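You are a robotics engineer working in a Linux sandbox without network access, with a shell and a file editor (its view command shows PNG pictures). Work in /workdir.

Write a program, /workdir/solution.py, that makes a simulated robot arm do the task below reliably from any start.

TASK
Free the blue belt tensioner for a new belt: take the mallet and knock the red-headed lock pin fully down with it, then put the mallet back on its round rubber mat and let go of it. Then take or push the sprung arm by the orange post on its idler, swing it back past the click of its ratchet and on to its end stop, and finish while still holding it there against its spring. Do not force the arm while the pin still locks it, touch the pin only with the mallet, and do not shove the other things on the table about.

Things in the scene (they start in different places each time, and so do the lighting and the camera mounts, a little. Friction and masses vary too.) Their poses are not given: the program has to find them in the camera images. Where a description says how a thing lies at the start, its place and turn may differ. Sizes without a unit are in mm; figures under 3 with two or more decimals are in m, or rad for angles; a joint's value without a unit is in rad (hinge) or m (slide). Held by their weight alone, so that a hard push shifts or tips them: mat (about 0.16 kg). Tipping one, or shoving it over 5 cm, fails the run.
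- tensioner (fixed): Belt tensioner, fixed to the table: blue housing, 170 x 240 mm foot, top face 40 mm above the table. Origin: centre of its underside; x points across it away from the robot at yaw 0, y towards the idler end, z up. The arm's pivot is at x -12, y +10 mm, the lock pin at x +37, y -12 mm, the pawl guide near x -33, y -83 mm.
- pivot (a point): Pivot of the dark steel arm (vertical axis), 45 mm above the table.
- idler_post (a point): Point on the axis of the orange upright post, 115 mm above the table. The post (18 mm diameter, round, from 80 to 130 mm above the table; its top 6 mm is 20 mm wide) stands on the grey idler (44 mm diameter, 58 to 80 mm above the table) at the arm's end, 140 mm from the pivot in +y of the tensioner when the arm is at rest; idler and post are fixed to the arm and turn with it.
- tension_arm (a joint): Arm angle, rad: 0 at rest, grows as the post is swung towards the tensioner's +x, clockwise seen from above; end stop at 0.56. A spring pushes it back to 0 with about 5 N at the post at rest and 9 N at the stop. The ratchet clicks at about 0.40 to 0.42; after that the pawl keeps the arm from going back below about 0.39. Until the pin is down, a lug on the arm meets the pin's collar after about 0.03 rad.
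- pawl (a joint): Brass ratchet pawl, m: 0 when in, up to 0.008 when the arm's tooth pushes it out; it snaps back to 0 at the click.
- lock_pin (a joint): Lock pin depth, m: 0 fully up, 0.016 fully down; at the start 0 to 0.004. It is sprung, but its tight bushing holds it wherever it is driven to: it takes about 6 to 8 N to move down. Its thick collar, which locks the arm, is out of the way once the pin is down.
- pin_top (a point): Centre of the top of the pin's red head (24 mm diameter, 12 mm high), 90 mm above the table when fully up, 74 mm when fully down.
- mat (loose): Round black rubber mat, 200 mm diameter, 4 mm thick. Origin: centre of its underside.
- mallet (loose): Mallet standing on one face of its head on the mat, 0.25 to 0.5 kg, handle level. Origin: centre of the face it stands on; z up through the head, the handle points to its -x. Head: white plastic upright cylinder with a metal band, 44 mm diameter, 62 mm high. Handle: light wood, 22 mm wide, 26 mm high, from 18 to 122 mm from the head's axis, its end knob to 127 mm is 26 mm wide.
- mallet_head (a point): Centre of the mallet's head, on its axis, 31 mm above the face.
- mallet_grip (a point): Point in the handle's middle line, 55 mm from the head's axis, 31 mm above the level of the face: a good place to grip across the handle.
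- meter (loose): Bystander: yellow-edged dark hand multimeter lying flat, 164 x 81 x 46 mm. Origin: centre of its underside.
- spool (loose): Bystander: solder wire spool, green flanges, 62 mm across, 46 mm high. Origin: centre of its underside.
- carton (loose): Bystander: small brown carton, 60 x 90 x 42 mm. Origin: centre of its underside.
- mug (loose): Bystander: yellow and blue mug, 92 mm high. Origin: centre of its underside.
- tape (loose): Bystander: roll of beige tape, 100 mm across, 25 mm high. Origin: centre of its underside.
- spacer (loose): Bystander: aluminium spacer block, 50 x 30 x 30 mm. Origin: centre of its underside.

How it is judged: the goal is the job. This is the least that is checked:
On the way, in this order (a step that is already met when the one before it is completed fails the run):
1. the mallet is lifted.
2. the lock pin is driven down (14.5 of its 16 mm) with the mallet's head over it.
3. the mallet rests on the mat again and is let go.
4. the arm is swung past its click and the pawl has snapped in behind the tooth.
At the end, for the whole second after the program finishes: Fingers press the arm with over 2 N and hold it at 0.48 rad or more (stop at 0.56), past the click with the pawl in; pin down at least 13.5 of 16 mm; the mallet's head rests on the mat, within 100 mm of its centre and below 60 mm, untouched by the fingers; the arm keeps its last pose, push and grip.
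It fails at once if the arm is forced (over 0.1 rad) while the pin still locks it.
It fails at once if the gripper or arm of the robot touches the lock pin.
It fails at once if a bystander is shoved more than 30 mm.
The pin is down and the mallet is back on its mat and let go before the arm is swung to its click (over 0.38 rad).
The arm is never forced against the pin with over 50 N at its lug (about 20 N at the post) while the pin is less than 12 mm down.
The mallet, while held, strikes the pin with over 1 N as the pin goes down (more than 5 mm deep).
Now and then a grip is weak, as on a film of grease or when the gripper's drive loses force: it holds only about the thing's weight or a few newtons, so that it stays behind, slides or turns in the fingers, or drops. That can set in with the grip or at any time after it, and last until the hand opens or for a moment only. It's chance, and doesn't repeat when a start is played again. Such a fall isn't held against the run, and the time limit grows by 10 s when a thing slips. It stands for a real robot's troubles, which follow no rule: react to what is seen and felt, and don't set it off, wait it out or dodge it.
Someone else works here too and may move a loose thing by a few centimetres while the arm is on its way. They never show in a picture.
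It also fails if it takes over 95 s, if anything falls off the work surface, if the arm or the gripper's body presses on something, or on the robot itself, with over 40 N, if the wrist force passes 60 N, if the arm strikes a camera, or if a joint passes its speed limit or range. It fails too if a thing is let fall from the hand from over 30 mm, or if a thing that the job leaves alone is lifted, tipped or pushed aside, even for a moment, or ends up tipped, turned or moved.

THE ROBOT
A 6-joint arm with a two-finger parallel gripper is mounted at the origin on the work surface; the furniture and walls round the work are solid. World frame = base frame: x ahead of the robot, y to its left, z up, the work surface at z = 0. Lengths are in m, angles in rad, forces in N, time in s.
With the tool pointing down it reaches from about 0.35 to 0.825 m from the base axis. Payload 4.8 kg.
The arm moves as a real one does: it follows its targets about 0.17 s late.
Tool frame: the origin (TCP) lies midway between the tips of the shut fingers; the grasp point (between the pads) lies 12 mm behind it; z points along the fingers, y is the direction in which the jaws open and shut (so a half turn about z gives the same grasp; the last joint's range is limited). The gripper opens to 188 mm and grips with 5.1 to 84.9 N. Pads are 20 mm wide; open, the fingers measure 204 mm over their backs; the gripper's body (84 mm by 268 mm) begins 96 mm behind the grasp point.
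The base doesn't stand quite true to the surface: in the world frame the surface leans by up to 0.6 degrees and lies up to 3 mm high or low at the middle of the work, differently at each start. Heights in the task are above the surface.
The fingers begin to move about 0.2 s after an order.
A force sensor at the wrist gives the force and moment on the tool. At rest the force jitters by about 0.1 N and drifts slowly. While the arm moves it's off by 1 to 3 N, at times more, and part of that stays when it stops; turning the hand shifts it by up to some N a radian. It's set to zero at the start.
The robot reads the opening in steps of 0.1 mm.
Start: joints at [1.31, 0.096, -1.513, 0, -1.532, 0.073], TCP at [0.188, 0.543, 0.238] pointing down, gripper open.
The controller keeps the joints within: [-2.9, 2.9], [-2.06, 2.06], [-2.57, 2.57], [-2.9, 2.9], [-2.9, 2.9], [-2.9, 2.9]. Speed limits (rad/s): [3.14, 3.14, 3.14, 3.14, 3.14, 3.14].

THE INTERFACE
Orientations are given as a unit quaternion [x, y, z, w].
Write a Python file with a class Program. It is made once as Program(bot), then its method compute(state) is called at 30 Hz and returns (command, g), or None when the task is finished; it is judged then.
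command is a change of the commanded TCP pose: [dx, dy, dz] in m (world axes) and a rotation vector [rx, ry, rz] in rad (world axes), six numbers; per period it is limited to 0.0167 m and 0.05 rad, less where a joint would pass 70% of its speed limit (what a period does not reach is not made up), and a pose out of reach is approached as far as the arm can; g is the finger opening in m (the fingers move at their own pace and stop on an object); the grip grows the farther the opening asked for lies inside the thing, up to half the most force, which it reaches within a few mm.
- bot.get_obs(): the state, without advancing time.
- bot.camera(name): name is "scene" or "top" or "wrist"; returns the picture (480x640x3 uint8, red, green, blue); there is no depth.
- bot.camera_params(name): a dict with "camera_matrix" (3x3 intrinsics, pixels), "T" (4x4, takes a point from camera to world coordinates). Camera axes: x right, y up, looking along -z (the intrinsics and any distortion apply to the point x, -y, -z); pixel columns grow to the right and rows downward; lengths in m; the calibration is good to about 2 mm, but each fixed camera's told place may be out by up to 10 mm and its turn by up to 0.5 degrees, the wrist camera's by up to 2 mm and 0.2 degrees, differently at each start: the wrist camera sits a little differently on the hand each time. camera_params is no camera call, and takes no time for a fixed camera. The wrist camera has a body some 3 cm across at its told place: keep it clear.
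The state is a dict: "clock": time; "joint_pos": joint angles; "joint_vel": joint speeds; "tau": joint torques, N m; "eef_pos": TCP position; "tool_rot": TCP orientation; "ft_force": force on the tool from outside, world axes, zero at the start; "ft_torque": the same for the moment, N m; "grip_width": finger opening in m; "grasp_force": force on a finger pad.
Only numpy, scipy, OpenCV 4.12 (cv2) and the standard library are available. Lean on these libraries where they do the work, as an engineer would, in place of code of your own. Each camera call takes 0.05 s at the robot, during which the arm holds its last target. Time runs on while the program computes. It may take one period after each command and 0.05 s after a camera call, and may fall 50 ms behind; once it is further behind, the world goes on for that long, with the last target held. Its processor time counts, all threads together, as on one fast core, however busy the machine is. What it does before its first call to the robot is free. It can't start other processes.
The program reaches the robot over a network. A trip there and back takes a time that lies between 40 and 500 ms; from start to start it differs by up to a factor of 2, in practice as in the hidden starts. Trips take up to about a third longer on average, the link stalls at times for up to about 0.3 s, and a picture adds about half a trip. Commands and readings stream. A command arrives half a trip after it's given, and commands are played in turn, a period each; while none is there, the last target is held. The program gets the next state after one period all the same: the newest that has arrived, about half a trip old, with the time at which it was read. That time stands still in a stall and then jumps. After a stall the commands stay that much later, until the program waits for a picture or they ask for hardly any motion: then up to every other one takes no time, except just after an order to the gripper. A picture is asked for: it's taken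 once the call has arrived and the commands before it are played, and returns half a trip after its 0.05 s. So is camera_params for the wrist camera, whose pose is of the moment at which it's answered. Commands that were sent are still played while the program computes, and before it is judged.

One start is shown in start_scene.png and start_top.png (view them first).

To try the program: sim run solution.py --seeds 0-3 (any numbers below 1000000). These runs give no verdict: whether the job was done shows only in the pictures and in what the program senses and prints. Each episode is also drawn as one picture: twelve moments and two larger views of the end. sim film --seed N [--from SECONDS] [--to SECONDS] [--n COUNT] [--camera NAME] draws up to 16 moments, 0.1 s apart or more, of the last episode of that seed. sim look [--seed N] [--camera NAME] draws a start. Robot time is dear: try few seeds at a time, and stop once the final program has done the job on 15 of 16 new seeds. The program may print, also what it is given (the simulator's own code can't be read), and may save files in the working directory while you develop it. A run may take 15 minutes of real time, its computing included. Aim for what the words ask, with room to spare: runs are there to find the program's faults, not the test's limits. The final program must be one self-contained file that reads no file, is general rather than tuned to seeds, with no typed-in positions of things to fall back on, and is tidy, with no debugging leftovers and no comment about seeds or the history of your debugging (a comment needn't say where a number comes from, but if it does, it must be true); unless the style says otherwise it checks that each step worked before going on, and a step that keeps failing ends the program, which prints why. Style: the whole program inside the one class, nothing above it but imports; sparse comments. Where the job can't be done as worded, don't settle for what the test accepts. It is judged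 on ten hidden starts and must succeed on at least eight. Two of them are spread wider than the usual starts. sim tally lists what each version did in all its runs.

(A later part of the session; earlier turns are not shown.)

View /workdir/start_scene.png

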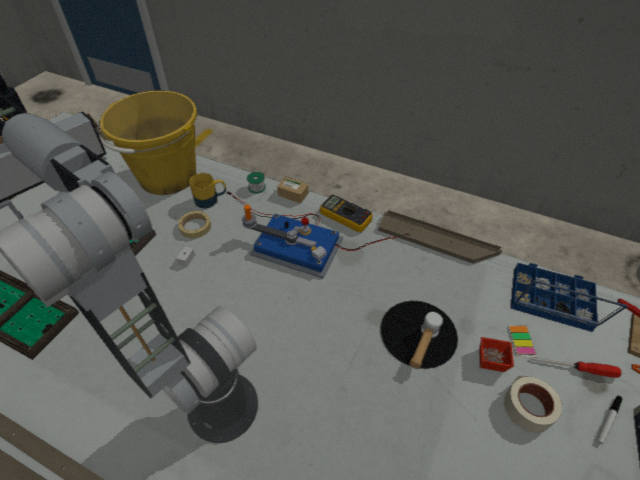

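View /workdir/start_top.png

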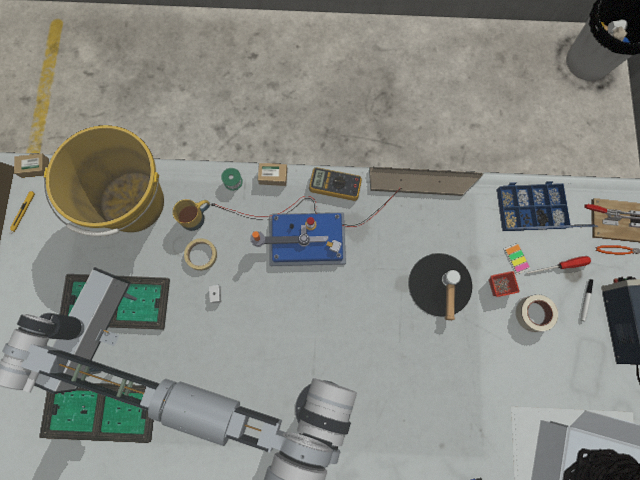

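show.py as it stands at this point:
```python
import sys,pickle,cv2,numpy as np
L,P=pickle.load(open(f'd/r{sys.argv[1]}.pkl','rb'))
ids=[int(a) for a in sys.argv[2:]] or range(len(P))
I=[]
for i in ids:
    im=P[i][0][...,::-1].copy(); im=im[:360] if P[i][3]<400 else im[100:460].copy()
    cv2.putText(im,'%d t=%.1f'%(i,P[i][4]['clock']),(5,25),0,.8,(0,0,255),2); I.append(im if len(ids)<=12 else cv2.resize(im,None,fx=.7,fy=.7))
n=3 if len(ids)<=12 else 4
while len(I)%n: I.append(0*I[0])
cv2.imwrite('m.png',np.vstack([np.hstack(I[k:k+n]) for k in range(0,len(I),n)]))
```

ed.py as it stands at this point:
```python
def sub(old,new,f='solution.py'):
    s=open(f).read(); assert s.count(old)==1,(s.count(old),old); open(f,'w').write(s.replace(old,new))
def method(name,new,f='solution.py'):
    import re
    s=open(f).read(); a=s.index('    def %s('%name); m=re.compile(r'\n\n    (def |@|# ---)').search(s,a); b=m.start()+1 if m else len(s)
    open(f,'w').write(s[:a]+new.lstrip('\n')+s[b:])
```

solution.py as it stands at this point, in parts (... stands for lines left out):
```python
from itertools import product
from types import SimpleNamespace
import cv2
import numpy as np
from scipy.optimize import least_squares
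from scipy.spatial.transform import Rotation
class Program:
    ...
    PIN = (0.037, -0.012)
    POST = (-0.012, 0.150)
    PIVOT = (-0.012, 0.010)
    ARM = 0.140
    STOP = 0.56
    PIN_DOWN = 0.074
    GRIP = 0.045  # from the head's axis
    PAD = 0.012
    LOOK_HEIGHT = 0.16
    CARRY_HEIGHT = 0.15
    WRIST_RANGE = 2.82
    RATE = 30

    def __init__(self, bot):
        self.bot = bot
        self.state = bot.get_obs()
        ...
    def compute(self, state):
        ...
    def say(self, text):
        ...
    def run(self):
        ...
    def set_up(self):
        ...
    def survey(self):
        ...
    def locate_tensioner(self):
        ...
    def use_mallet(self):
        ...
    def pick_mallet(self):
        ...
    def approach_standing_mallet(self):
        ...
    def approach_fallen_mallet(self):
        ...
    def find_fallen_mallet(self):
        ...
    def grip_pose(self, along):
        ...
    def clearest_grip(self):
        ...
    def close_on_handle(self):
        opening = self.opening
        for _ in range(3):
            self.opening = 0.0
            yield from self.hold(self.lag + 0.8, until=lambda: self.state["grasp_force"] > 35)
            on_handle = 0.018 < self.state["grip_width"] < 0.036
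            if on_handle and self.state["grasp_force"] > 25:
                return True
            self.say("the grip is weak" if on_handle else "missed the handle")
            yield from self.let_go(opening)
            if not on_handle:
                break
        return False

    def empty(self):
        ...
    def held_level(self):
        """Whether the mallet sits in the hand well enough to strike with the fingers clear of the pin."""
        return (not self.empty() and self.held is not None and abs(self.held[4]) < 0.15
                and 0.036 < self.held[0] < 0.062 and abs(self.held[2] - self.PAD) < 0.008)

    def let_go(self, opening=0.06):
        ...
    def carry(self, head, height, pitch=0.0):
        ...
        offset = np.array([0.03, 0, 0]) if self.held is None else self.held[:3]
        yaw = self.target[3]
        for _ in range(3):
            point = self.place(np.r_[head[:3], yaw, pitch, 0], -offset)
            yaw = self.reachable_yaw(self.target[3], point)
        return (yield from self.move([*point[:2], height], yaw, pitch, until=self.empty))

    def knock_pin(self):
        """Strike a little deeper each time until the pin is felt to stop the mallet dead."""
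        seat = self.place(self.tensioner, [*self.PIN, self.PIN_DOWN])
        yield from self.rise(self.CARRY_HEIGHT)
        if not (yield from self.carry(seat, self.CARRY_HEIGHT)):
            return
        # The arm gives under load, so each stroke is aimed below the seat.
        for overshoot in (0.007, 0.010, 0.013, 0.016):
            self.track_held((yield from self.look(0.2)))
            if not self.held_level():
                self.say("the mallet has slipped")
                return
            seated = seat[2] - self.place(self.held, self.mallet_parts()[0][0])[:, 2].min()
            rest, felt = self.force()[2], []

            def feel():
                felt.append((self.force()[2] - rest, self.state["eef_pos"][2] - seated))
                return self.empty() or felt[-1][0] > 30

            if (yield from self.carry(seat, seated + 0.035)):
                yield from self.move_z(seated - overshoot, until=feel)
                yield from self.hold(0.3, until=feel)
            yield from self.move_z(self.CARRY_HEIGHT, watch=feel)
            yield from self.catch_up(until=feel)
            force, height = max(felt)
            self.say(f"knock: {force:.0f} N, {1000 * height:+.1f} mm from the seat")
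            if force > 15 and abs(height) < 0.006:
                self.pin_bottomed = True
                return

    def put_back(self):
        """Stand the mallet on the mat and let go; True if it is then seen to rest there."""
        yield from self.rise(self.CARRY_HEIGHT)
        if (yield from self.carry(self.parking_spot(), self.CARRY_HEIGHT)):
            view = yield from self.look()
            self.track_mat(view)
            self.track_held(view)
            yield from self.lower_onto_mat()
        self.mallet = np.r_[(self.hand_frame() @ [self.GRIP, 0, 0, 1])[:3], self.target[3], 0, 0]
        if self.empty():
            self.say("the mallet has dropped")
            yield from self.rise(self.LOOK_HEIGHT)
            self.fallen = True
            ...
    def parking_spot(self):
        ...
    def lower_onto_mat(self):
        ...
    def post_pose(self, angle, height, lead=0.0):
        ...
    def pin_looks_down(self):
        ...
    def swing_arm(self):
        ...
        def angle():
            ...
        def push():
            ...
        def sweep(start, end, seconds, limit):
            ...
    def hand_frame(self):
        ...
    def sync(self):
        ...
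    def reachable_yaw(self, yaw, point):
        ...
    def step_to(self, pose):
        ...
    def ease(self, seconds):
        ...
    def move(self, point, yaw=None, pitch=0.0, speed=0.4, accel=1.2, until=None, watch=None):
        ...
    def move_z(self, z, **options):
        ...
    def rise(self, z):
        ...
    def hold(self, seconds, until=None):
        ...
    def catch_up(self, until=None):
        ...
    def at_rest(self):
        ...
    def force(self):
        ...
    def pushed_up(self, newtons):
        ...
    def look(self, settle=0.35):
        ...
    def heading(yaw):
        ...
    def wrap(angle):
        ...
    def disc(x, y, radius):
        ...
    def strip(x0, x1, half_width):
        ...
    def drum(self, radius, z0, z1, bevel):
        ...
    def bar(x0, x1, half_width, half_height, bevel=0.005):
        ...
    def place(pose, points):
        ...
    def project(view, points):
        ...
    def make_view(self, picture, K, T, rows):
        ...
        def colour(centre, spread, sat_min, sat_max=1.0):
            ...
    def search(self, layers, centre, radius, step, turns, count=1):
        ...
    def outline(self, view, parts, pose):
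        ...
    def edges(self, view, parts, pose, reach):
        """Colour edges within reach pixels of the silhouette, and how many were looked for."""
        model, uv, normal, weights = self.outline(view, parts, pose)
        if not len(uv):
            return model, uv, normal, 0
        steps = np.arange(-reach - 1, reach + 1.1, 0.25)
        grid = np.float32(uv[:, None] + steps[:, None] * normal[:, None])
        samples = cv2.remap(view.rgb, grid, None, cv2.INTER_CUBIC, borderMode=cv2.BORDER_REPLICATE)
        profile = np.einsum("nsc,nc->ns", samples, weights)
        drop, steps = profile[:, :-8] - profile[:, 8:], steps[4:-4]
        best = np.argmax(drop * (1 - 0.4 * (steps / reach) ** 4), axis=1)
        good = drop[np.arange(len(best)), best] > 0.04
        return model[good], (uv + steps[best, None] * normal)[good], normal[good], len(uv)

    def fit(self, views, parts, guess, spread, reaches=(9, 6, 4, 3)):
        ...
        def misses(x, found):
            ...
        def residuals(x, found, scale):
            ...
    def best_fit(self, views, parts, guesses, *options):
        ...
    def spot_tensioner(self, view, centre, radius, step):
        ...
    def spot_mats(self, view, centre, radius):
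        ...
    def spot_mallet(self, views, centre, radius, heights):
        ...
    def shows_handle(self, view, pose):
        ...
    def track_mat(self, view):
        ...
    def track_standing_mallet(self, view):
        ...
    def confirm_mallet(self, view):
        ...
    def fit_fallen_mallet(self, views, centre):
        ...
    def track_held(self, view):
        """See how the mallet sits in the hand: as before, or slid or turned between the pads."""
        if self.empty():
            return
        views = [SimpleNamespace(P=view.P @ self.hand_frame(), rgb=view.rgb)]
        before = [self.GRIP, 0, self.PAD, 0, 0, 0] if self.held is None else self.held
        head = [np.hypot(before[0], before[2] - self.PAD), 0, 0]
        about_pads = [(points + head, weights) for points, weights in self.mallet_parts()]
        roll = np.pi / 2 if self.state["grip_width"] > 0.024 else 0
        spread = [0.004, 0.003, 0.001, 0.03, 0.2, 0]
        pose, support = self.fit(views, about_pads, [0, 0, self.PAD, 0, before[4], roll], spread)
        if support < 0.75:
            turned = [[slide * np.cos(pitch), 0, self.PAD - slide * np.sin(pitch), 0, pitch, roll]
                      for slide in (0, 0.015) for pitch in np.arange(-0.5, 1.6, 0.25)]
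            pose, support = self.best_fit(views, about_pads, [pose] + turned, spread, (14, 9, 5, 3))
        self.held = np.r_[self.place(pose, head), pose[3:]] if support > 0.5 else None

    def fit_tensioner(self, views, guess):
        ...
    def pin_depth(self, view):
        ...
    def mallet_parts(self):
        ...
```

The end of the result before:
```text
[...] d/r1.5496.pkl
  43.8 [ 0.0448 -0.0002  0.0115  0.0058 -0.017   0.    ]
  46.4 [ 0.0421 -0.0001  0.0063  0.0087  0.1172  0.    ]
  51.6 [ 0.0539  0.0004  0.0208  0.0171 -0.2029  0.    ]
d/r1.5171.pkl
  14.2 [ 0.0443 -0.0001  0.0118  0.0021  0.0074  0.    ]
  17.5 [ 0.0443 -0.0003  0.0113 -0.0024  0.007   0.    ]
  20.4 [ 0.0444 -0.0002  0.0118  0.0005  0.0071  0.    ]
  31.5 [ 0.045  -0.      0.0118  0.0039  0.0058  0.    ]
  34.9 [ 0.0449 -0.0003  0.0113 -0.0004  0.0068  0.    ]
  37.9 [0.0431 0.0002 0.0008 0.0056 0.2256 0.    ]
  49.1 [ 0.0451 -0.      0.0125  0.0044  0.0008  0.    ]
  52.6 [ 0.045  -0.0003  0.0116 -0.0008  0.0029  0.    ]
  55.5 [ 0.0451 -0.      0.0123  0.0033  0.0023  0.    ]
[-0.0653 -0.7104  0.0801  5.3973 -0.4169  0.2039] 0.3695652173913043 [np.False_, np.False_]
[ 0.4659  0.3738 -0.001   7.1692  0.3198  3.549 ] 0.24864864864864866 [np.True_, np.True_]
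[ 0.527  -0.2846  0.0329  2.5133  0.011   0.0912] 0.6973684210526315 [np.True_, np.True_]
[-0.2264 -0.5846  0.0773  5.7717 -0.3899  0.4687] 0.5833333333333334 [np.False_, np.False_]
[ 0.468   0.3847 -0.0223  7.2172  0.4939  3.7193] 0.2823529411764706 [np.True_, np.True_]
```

```bash
cd /workdir; cat solution.py dev.py > try.py; sim run try.py --seeds 1,2,5,11,20,25 > o.txt; grep -v "track_mat\|pin_depth\|confirm" o.txt; python3 show.py 1.5496 10 11 12
```

View /workdir/m.png

```text
seed 1: ran (39.43 s, 0.88 s of it while the program computed)
  peaks (forces smoothed over 0.04 s; joint_speed as a share of its limit): {'wrist_N': 19.9, 'joint_speed': 0.45}
  printed:
          5.8 fit_tensioner [ 0.5198  0.1763 -0.0012  0.0601  0.      0.    ] 0.72
          8.1 best track_standing_mallet [ 0.472  -0.2069  0.034   5.6077  0.      0.    ] 0.96
          13.2 track_held [-0.0001  0.0012  0.0118 -0.0039  0.0142  0.    ] 1.00 w 0.0218 F 42
     13.2 s  mallet lifted
          16.2 track_held [-0.0001  0.0013  0.0117 -0.0063  0.0172  0.    ] 0.91 w 0.0218 F 42
     18.5 s  knock: 18 N, -2.8 mm from the seat
          21.1 track_held [ 0.0002  0.0013  0.0117 -0.0051  0.0114  0.    ] 1.00 w 0.0218 F 42
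          25.5 best track_standing_mallet [ 0.455  -0.2459  0.0335  5.5983  0.      0.    ] 0.99
     25.5 s  mallet put down, its head 31 mm from the mat's centre
          28.7 fit_tensioner [ 0.5238  0.1755 -0.0002  0.0576  0.      0.    ] 0.74
     28.7 s  pin seen 17.3 mm down
     37.8 s  arm at 0.57 rad, pushed with 17.9 N
     37.8 s  done: holding the arm at its end stop
    log 1.5199
seed 2: ran (51.87 s, 1.54 s of it while the program computed)
  peaks (forces smoothed over 0.04 s; joint_speed as a share of its limit): {'wrist_N': 18.56, 'joint_speed': 0.54}
  printed:
          5.9 fit_tensioner [ 0.4972  0.0501 -0.0012  6.1516  0.      0.    ] 0.73
          9.6 best track_standing_mallet [ 0.5302 -0.2859  0.0307  2.5096  0.      0.    ] 0.92
          14.4 track_held [-0.0062 -0.0006  0.0112  0.0066  0.2484  0.    ] 0.79 w 0.0218 F 18
     14.4 s  the mallet did not come up with the hand
          17.1 best track_standing_mallet [ 0.5304 -0.2849  0.0315  2.3221  0.      0.    ] 0.91
          22.1 track_held [-0.0003 -0.0004  0.0116  0.0084  0.0015  0.    ] 1.00 w 0.0218 F 42
     22.1 s  mallet lifted
          24.7 track_held [-0.0026 -0.0005  0.0115  0.0081  0.1321  0.    ] 0.76 w 0.0218 F 42
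     26.7 s  knock: 7 N, -6.0 mm from the seat
          27.4 track_held [-0.0005 -0.0005  0.0116  0.0062  0.156   0.    ] 0.74 w 0.0218 F 42
          27.4 best track_held [ 0.0023 -0.0004  0.0112  0.012   0.0137  0.    ] 0.85
     30.0 s  knock: 22 N, -3.3 mm from the seat
          31.8 track_held [ 0.0004 -0.0005  0.0115  0.004  -0.0257  0.    ] 0.97 w 0.0218 F 42
          36.0 best track_standing_mallet [ 0.5189 -0.2019  0.0296  2.3034  0.      0.    ] 0.95
     36.0 s  mallet put down, its head 31 mm from the mat's centre
          41.4 fit_tensioner [ 0.5004  0.0519 -0.0006  6.1521  0.      0.    ] 0.74
     41.4 s  pin seen 16.7 mm down
     50.3 s  arm at 0.58 rad, pushed with 17.8 N
     50.3 s  done: holding the arm at its end stop
    log 1.5496
seed 5: ran (40.89 s, 0.86 s of it while the program computed)
  peaks (forces smoothed over 0.04 s; joint_speed as a share of its limit): {'wrist_N': 17.5, 'joint_speed': 0.31}
  printed:
          5.2 fit_tensioner [ 0.5167  0.2009 -0.0004  0.0296  0.      0.    ] 0.72
          10.0 best track_standing_mallet [ 0.4437 -0.3713  0.0276  2.7367  0.      0.    ] 0.92
          14.4 track_held [ 0.0004 -0.0007  0.0124  0.0139 -0.0023  0.    ] 1.00 w 0.0218 F 42
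     14.4 s  mallet lifted
          18.1 track_held [ 0.     -0.0007  0.0118  0.009   0.0012  0.    ] 0.86 w 0.0218 F 42
     20.2 s  knock: 15 N, -2.9 mm from the seat
          23.3 track_held [-0.0001 -0.0006  0.0122  0.0111 -0.0029  0.    ] 1.00 w 0.0218 F 42
          27.6 best track_standing_mallet [ 0.4408 -0.4038  0.0278  3.8335  0.      0.    ] 0.95
     27.6 s  mallet put down, its head 33 mm from the mat's centre
          31.2 fit_tensioner [ 0.5165  0.1998 -0.0007  0.0274  0.      0.    ] 0.72
     31.2 s  pin seen 17.3 mm down
     39.4 s  arm at 0.57 rad, pushed with 16.5 N
     39.4 s  done: holding the arm at its end stop
    log 1.5427
seed 11: ran (75.08 s, 2.47 s of it while the program computed)
  peaks (forces smoothed over 0.04 s; joint_speed as a share of its limit): {'wrist_N': 18.46, 'joint_speed': 0.6}
  printed:
          5.8 fit_tensioner [ 0.5448  0.0656 -0.0032  5.9407  0.      0.    ] 0.73
          8.3 best track_standing_mallet [ 0.4631 -0.2061  0.0299  0.8652  0.      0.    ] 0.90
          12.9 track_held [-0.0004 -0.0008  0.0123  0.0072  0.      0.    ] 0.96 w 0.0217 F 42
     12.9 s  mallet lifted
          15.3 track_held [-0.0031 -0.0009  0.0115 -0.0082  0.1395  0.    ] 0.82 w 0.0217 F 42
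     17.3 s  knock: 6 N, -5.4 mm from the seat
          17.9 track_held [-0.0008 -0.0009  0.0116 -0.009   0.1738  0.    ] 0.79 w 0.0217 F 42
     17.9 s  the mallet has slipped
          19.8 track_held [ 0.0036 -0.0008  0.0122  0.0073  0.0012  0.    ] 0.98 w 0.0217 F 42
          23.8 best track_standing_mallet [ 0.4362 -0.1554  0.0297  0.8719  0.      0.    ] 0.91
     23.8 s  mallet put down, its head 31 mm from the mat's centre
          24.8 best track_standing_mallet [ 0.4354 -0.1551  0.0293  0.8722  0.      0.    ] 0.90
          29.5 track_held [-0.0001 -0.0008  0.0124  0.0096 -0.0014  0.    ] 1.00 w 0.0217 F 42
     29.5 s  mallet lifted
          31.8 track_held [-0.0034 -0.0009  0.0116 -0.0082  0.1591  0.    ] 0.80 w 0.0217 F 42
     31.8 s  the mallet has slipped
          33.6 track_held [ 0.0032 -0.0008  0.0123  0.009  -0.0009  0.    ] 0.96 w 0.0217 F 42
          37.6 best track_standing_mallet [ 0.436  -0.155   0.0298  0.8826  0.      0.    ] 0.92
     37.6 s  mallet put down, its head 31 mm from the mat's centre
          38.6 best track_standing_mallet [ 0.4353 -0.1547  0.0292  0.8806  0.      0.    ] 0.93
          43.3 track_held [-0.0002 -0.0008  0.0125  0.01   -0.      0.    ] 1.00 w 0.0217 F 42
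     43.3 s  mallet lifted
          45.6 track_held [-0.0031 -0.0009  0.0116 -0.0007  0.1443  0.    ] 0.72 w 0.0217 F 42
          45.6 best track_held [-0.0006 -0.0009  0.0117  0.0085  0.0243  0.    ] 0.84
     48.2 s  knock: 13 N, -4.6 mm from the seat
          48.8 track_held [-0.0026 -0.0009  0.0116 -0.0057  0.1488  0.    ] 0.80 w 0.0217 F 42
     50.9 s  knock: 3 N, +50.2 mm from the seat
          51.5 track_held [-0.0005 -0.0009  0.0117  0.0002  0.1703  0.    ] 0.73 w 0.0217 F 42
          51.5 best track_held [ 0.0027 -0.0006  0.0142  0.0071  0.0203  0.    ] 0.86
     54.1 s  knock: 24 N, -3.1 mm from the seat
          55.8 track_held [ 0.0004 -0.0009  0.0123  0.0038 -0.1029  0.    ] 0.96 w 0.0217 F 42
          60.4 best track_standing_mallet [ 0.4355 -0.1552  0.0296  0.8874  0.      0.    ] 0.94
     60.4 s  mallet put down, its head 31 mm from the mat's centre
          64.5 fit_tensioner [ 0.5481  0.0673 -0.0033  5.9411  0.      0.    ] 0.73
     64.5 s  pin seen 17.9 mm down
     73.5 s  arm at 0.58 rad, pushed with 16.4 N
     73.5 s  done: holding the arm at its end stop
    log 1.5131
seed 20: ran (114.95 s, 2.52 s of it while the program computed)
  peaks (forces smoothed over 0.04 s; joint_speed as a share of its limit): {'wrist_N': 16.87, 'joint_speed': 0.39}
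  printed:
          6.1 fit_tensioner [ 0.5226 -0.0575  0.0014  0.1683  0.      0.    ] 0.68
          11.4 best track_standing_mallet [ 0.4173 -0.3845  0.037   2.5012  0.      0.    ] 0.88
          16.1 track_held [ 0.0001 -0.0004  0.0123 -0.0187  0.0042  0.    ] 0.99 w 0.0219 F 42
     16.1 s  mallet lifted
          19.0 track_held [-0.0033 -0.0005  0.0118 -0.0066  0.1445  0.    ] 0.88 w 0.0219 F 42
     21.0 s  knock: 7 N, -5.8 mm from the seat
          21.7 track_held [-0.0004 -0.0005  0.0118 -0.0063  0.159   0.    ] 0.84 w 0.0219 F 42
     21.7 s  the mallet has slipped
          23.8 track_held [ 0.0004 -0.0004  0.0116 -0.0087  0.1412  0.    ] 0.80 w 0.0219 F 42
          28.9 best track_standing_mallet [ 0.3685 -0.3601  0.0369  3.3511  0.      0.    ] 0.89
     28.9 s  mallet put down, its head 37 mm from the mat's centre
          30.2 best track_standing_mallet [ 0.3681 -0.3597  0.0368  3.3505  0.      0.    ] 0.89
          35.0 track_held [-0.001  -0.0003  0.0119  0.0023  0.0228  0.    ] 0.87 w 0.0218 F 42
     35.0 s  mallet lifted
          37.7 track_held [-0.0029 -0.0003  0.0118  0.0074  0.1441  0.    ] 0.83 w 0.0218 F 42
     39.8 s  knock: 6 N, -5.3 mm from the seat
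          40.4 track_held [-0.0003 -0.0002  0.0119  0.0091  0.1555  0.    ] 0.84 w 0.0218 F 42
     40.4 s  the mallet has slipped
          42.5 track_held [ 0.0004 -0.0001  0.0117  0.0047  0.139   0.    ] 0.80 w 0.0218 F 42
          47.6 best track_standing_mallet [ 0.3683 -0.3607  0.0369  3.3743  0.      0.    ] 0.88
     47.6 s  mallet put down, its head 38 mm from the mat's centre
          48.9 best track_standing_mallet [ 0.3679 -0.3603  0.0368  3.3755  0.      0.    ] 0.89
          53.7 track_held [-0.0064 -0.0001  0.0111  0.0025  0.2488  0.    ] 0.80 w 0.0219 F 11
     53.7 s  the mallet did not come up with the hand
          56.3 best track_standing_mallet [ 0.3685 -0.3618  0.038   3.383   0.      0.    ] 0.85
          61.1 track_held [-0.0023 -0.0002  0.0116 -0.0009  0.0414  0.    ] 0.87 w 0.0218 F 42
     61.1 s  mallet lifted
          63.9 track_held [-0.0028 -0.0002  0.0117  0.0056  0.1673  0.    ] 0.81 w 0.0218 F 42
     63.9 s  the mallet has slipped
          65.9 track_held [-0.     -0.0001  0.0116  0.0033  0.1609  0.    ] 0.81 w 0.0218 F 42
          71.0 best track_standing_mallet [ 0.3962 -0.3541  0.0373  3.3817  0.      0.    ] 0.86
     71.0 s  mallet put down, its head 9 mm from the mat's centre
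          72.3 best track_standing_mallet [ 0.3959 -0.3537  0.0366  3.3815  0.      0.    ] 0.90
          77.1 track_held [-0.0007 -0.0003  0.0119  0.0014  0.0031  0.    ] 0.90 w 0.0218 F 42
     77.1 s  mallet lifted
          79.7 track_held [-0.0033 -0.0003  0.0118  0.0069  0.1364  0.    ] 0.84 w 0.0218 F 42
     81.8 s  knock: 6 N, -5.2 mm from the seat
          82.4 track_held [ 0.     -0.0002  0.0118  0.0052  0.1359  0.    ] 0.78 w 0.0218 F 42
     84.5 s  knock: 8 N, -5.9 mm from the seat
          85.1 track_held [-0.0001 -0.0002  0.0118  0.0056  0.1383  0.    ] 0.77 w 0.0218 F 42
     87.2 s  knock: 13 N, -9.2 mm from the seat
          87.8 track_held [-0.0003 -0.0002  0.0118  0.0076  0.1492  0.    ] 0.84 w 0.0218 F 42
     89.9 s  knock: 21 N, -10.0 mm from the seat
          92.1 track_held [ 0.0003 -0.0001  0.0117  0.0051  0.1324  0.    ] 0.81 w 0.0218 F 42
    log 1.5450
          97.2 best track_standing_mallet [ 0.3685 -0.3607  0.0368  3.3791  0.      0.    ] 0.88
     97.2 s  mallet put down, its head 37 mm from the mat's centre
          98.5 best track_standing_mallet [ 0.368  -0.3604  0.0368  3.3794  0.      0.    ] 0.86
          103.3 track_held [-0.0007 -0.0003  0.0119  0.0007  0.0089  0.    ] 0.91 w 0.0218 F 42
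    103.3 s  mallet lifted
          106.1 track_held [-0.001  -0.0002  0.0116  0.0033  0.1602  0.    ] 0.88 w 0.0218 F 42
    106.1 s  the mallet has slipped
          108.2 track_held [-0.0014 -0.0001  0.0115  0.0024  0.2745  0.    ] 0.83 w 0.0218 F 42
          113.3 best track_standing_mallet [ 0.3982 -0.3545  0.0372  3.3864  0.      0.    ] 0.89
    113.3 s  mallet put down, its head 8 mm from the mat's centre
    113.3 s  giving up: cannot knock the pin down
    log 1.5450
seed 25: ran (36.96 s, 0.87 s of it while the program computed)
  peaks (forces smoothed over 0.04 s; joint_speed as a share of its limit): {'wrist_N': 19.5, 'joint_speed': 0.6}
  printed:
          6.2 fit_tensioner [ 0.4944 -0.1044  0.0004  5.72    0.      0.    ] 0.69
          8.6 best track_standing_mallet [ 0.5471 -0.3978  0.0349  0.4635  0.      0.    ] 0.94
          13.1 track_held [-0.0013  0.0012  0.0123 -0.0108  0.007   0.    ] 1.00 w 0.0218 F 42
     13.1 s  mallet lifted
          15.4 track_held [-0.0002  0.0011  0.0115 -0.0133  0.0109  0.    ] 0.87 w 0.0218 F 42
     17.5 s  knock: 19 N, -3.3 mm from the seat
          19.2 track_held [-0.0002  0.0014  0.0115  0.0014  0.1729  0.    ] 1.00 w 0.0218 F 42
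          23.2 best track_standing_mallet [ 0.5445 -0.3739  0.0345  0.4704  0.      0.    ] 0.97
     23.2 s  mallet put down, its head 2 mm from the mat's centre
          27.0 fit_tensioner [ 0.4969 -0.1076  0.0009  5.7179  0.      0.    ] 0.71
     27.0 s  pin seen 17.9 mm down
     35.4 s  arm at 0.56 rad, pushed with 17.0 N
     35.4 s  done: holding the arm at its end stop
    log 1.5393
seed 1 drawn, picture: /workdir/pics/film_14_1.png
seed 2 drawn, picture: /workdir/pics/film_14_2.png
seed 5 drawn, picture: /workdir/pics/film_14_5.png
seed 11 drawn, picture: /workdir/pics/film_14_11.png
seed 20 drawn, picture: /workdir/pics/film_14_20.png
seed 25 drawn, picture: /workdir/pics/film_14_25.png
6 run
```

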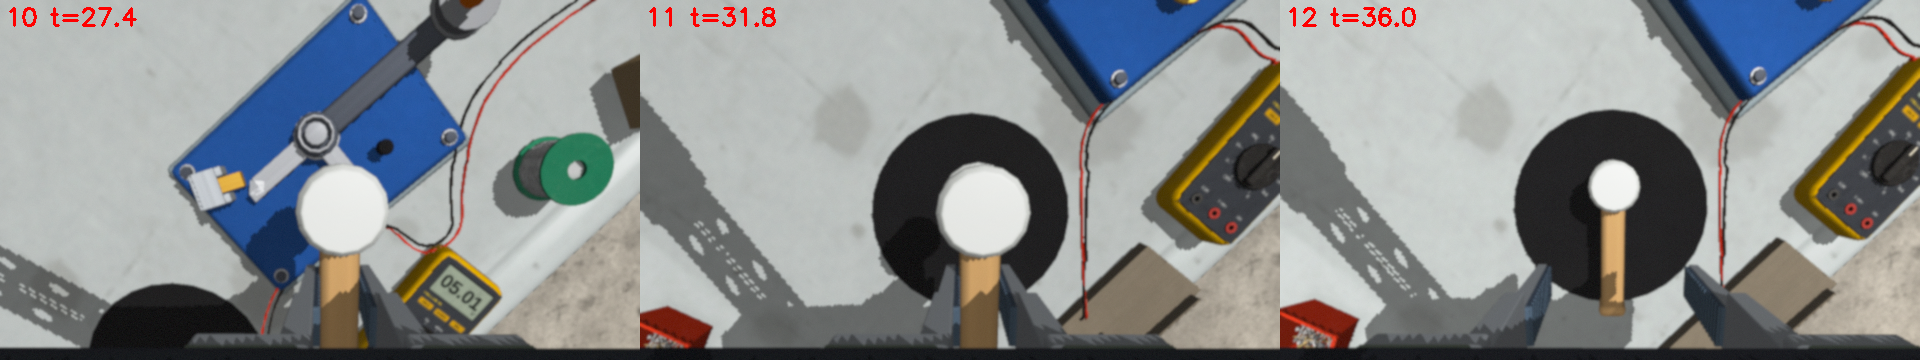

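```bash
cd /workdir; python3 - <<'E'
import pickle,cv2,numpy as np
def g(t,c):
    L,P=pickle.load(open(f'd/r{t}.pkl','rb')); i=np.argmin([abs(p[4]['clock']-c) for p in P]); im=cv2.resize(P[i][0][130:340,265:415,::-1],None,fx=2.5,fy=2.5,interpolation=cv2.INTER_CUBIC)
    cv2.putText(im,f'{t} {i} {c}',(5,25),0,.7,(0,0,255),2); return im
I=[g('1.5450',c) for c in (16.1,19,23.8,35,53.7,108.2)]+[g('1.5131',c) for c in (12.9,15.3,55.8)]+[g('1.5496',14.4)]
cv2.imwrite('m.png',np.vstack([np.hstack(I[k:k+5]) for k in (0,5)]))
E
```

View /workdir/m.png

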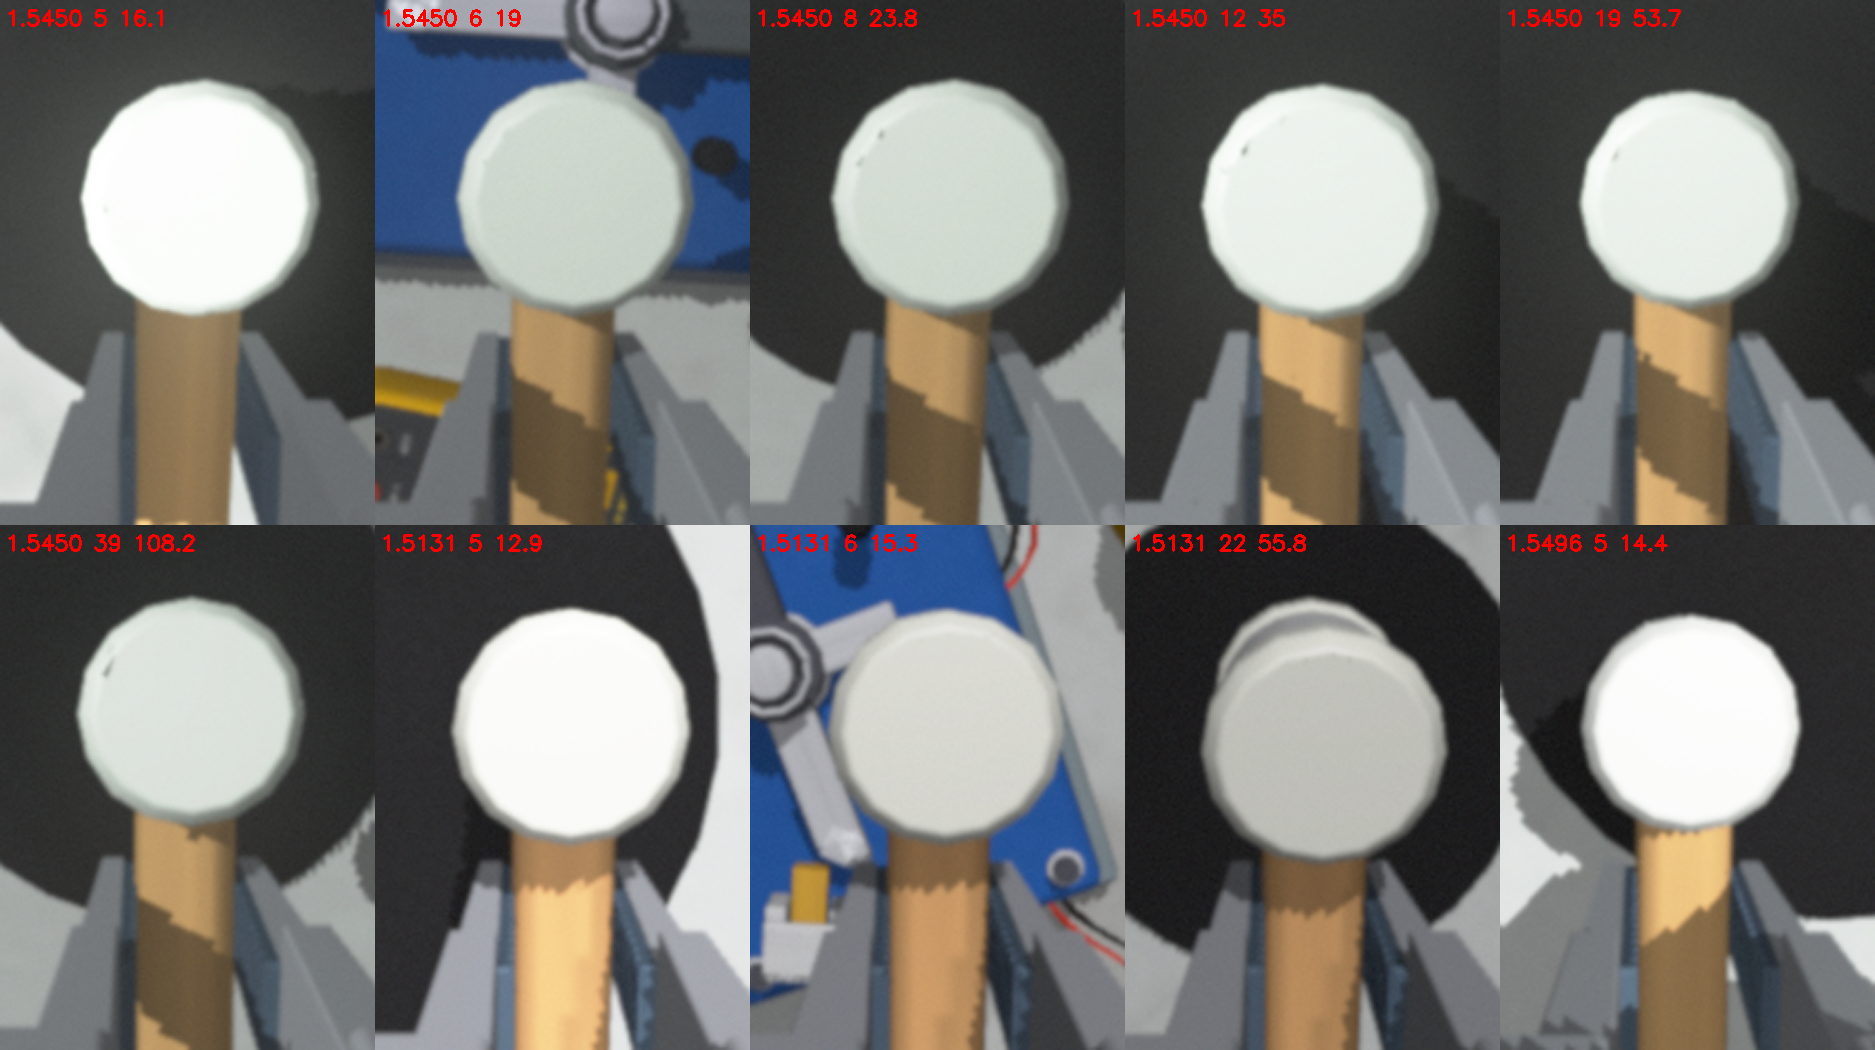

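```bash
cd /workdir; python3 - <<'E'
from ed import *
sub('''        best = np.argmax(drop * (1 - 0.4 * (steps / reach) ** 4), axis=1)
        good = drop[np.arange(len(best)), best] > 0.04
''','''        peak = (drop > 0.04) & (drop >= cv2.dilate(drop, np.ones((1, 5)))) & (np.abs(steps) < reach)
        # Relative contrast prefers a true outline to the inner edge of a shaded bevel.
        brightness = np.einsum("nsc,nc->ns", samples[:, 4:-4], np.abs(weights))
        best = np.argmax(peak * drop / (brightness + 0.1) * (1 - 0.4 * (steps / reach) ** 4), axis=1)
        good = peak.any(axis=1)
''')
sub('''        pose, support = self.fit(views, about_pads, [0, 0, self.PAD, 0, before[4], roll], spread)
        if support < 0.75:''','''        pose, support = self.fit(views, about_pads, [0, 0, self.PAD, 0, before[4], roll], spread, (3, 2, 2))
        if support < 0.7:''')
sub('''            pose, support = self.best_fit(views, about_pads, [pose] + turned, spread, (14, 9, 5, 3))
''','''            other, other_support = self.best_fit(views, about_pads, turned, spread, (14, 9, 5, 3, 2))
            if other_support > support + 0.05:
                pose, support = other, other_support
''')
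sub('''        return (not self.empty() and self.held is not None and abs(self.held[4]) < 0.15
                and 0.036 < self.held[0] < 0.062 and abs(self.held[2] - self.PAD) < 0.008)''',
'''        if self.empty() or self.held is None or self.state["grasp_force"] < self.FIRM:
            return False
        return abs(self.held[4]) < 0.18 and 0.036 < self.held[0] < 0.062 and abs(self.held[2] - self.PAD) < 0.009''')
sub('self.state["grasp_force"] > 25','self.state["grasp_force"] > self.FIRM')
sub('''    LOOK_HEIGHT = 0.16
''','''    FIRM = 25  # least pad force of a sound grip
    LOOK_HEIGHT = 0.16
''')
method('knock_pin','''
    def knock_pin(self):
        """Strike a little deeper each time until the pin is felt to stop the mallet dead."""
        seat = self.place(self.tensioner, [*self.PIN, self.PIN_DOWN])
        yield from self.rise(self.CARRY_HEIGHT)
        if not (yield from self.carry(seat, self.CARRY_HEIGHT)):
            return
        aim = np.inf
        for _ in range(4):
            self.track_held((yield from self.look(0.2)))
            if not self.held_level():
                self.say("the mallet has slipped")
                return
            seated = seat[2] - self.place(self.held, self.mallet_parts()[0][0])[:, 2].min()
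            # The arm gives under load, so the stroke is aimed below the seat.
            aim = np.clip(aim, seated - 0.018, seated - 0.0075)
            force, height = yield from self.strike(seat, aim)
            self.say(f"knock: {force:.0f} N, {1000 * (height - seated):+.1f} mm from the seat")
            if force > 14 and abs(height - seated) < 0.012:
                self.pin_bottomed = True
                return
            aim -= 0.0025 if force > 10 else 0.0045

    def strike(self, seat, aim):
        """One stroke down and back; returns the peak force and the TCP height at that moment."""
        rest, felt = self.force()[2], []

        def feel():
            felt.append((self.force()[2] - rest, self.state["eef_pos"][2]))
            return self.state["grasp_force"] < self.FIRM or self.empty() or felt[-1][0] > 30

        yield from self.carry(seat, self.CARRY_HEIGHT)
        yield from self.move_z(aim, until=feel)
        yield from self.hold(0.3, until=feel)
        yield from self.move_z(self.CARRY_HEIGHT, watch=feel)
        yield from self.catch_up(until=feel)
        return max(felt)
''')
E
cat > t4.py <<'E'
from solution import *
import pickle,time,glob
np.set_printoptions(precision=3,suppress=True,linewidth=200)
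class B:
    def get_obs(s): return dict(grip_width=.1)
s=Program(B())
for f in sorted(glob.glob('d/r*')):
    L,P=pickle.load(open(f,'rb')); print('\n'+f); s.held=None
    for im,K,Tc,rows,st in P:
        if .015<st['grip_width']<.03:
            s.state=st; s.track_held(s.make_view(im,K,Tc,rows)); print(' %.0f:'%st['clock'],None if s.held is None else '%.0f,%.0f,%.2f'%(s.held[0]*1e3,s.held[2]*1e3,s.held[4]),end='')
        elif s.held is not None: s.held=None; print(' |',end='')
E
python3 t4.py
```

```text

d/r1.5131.pkl
 13: 45,12,-0.00 15: 44,11,0.01 18: 44,11,0.01 20: 44,12,0.00 | 29: 45,12,-0.00 32: 45,12,0.01 34: 45,12,-0.00 | 43: 45,12,-0.00 46: 45,12,0.01 49: 45,12,0.01 51: 45,12,0.01 56: 45,16,-0.09 |
d/r1.5171.pkl
 14: 44,12,0.01 18: 44,11,0.01 20: 44,12,0.01 | 31: 45,12,0.01 35: 45,11,0.01 38: 46,-0,0.11 | 49: 45,12,0.00 53: 45,12,0.00 56: 45,12,0.00 | 67: 45,12,0.00 70: 45,12,0.00 73: 45,12,0.00 | 84: 45,12,0.00 88: 45,11,0.01 90: 45,12,0.01
d/r1.5199.pkl
 13: 45,11,0.01 16: 45,11,0.01 21: 45,11,0.01 |
d/r1.5280.pkl
 14: 46,13,-0.01 16: 46,12,-0.00 18: 46,12,0.00 20: 46,12,0.00 23: 46,12,0.00 25: 46,12,0.00 27: 46,12,0.00 30: 46,12,0.00 32: 46,12,0.00 34: 46,12,0.00 37: 46,12,0.00 39: 46,12,-0.01 41: 45,12,0.00 |
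d/r1.5393.pkl
 13: 44,12,0.01 15: 43,11,0.01 19: 42,4,0.18 |
d/r1.5395.pkl
 12: 45,12,-0.01 15: 45,12,-0.01 19: 45,12,-0.01 |
d/r1.5427.pkl
 14: 45,12,-0.00 18: 45,12,-0.00 23: 45,12,-0.00 |
d/r1.5450.pkl
 16: 45,12,0.00 19: 45,11,0.01 22: 41,5,0.15 24: 40,5,0.17 | 35: 44,12,0.00 38: 44,12,0.00 40: 44,12,0.00 42: 44,12,0.00 | 54: 42,-1,0.06 | 61: 43,11,0.01 64: 43,11,0.01 66: 43,11,0.01 | 77: 44,12,-0.00 80: 44,12,0.00 82: 44,12,0.00 85: 44,12,0.00 88: 44,12,0.00 92: 44,12,0.00 | 103: 44,12,0.00 106: 42,5,0.16 108: 43,5,0.15 |
d/r1.5496.pkl
 14: 43,-1,0.01 | 22: 45,12,0.00 25: 45,11,0.01 27: 45,11,0.01 32: 45,13,-0.03 |
```

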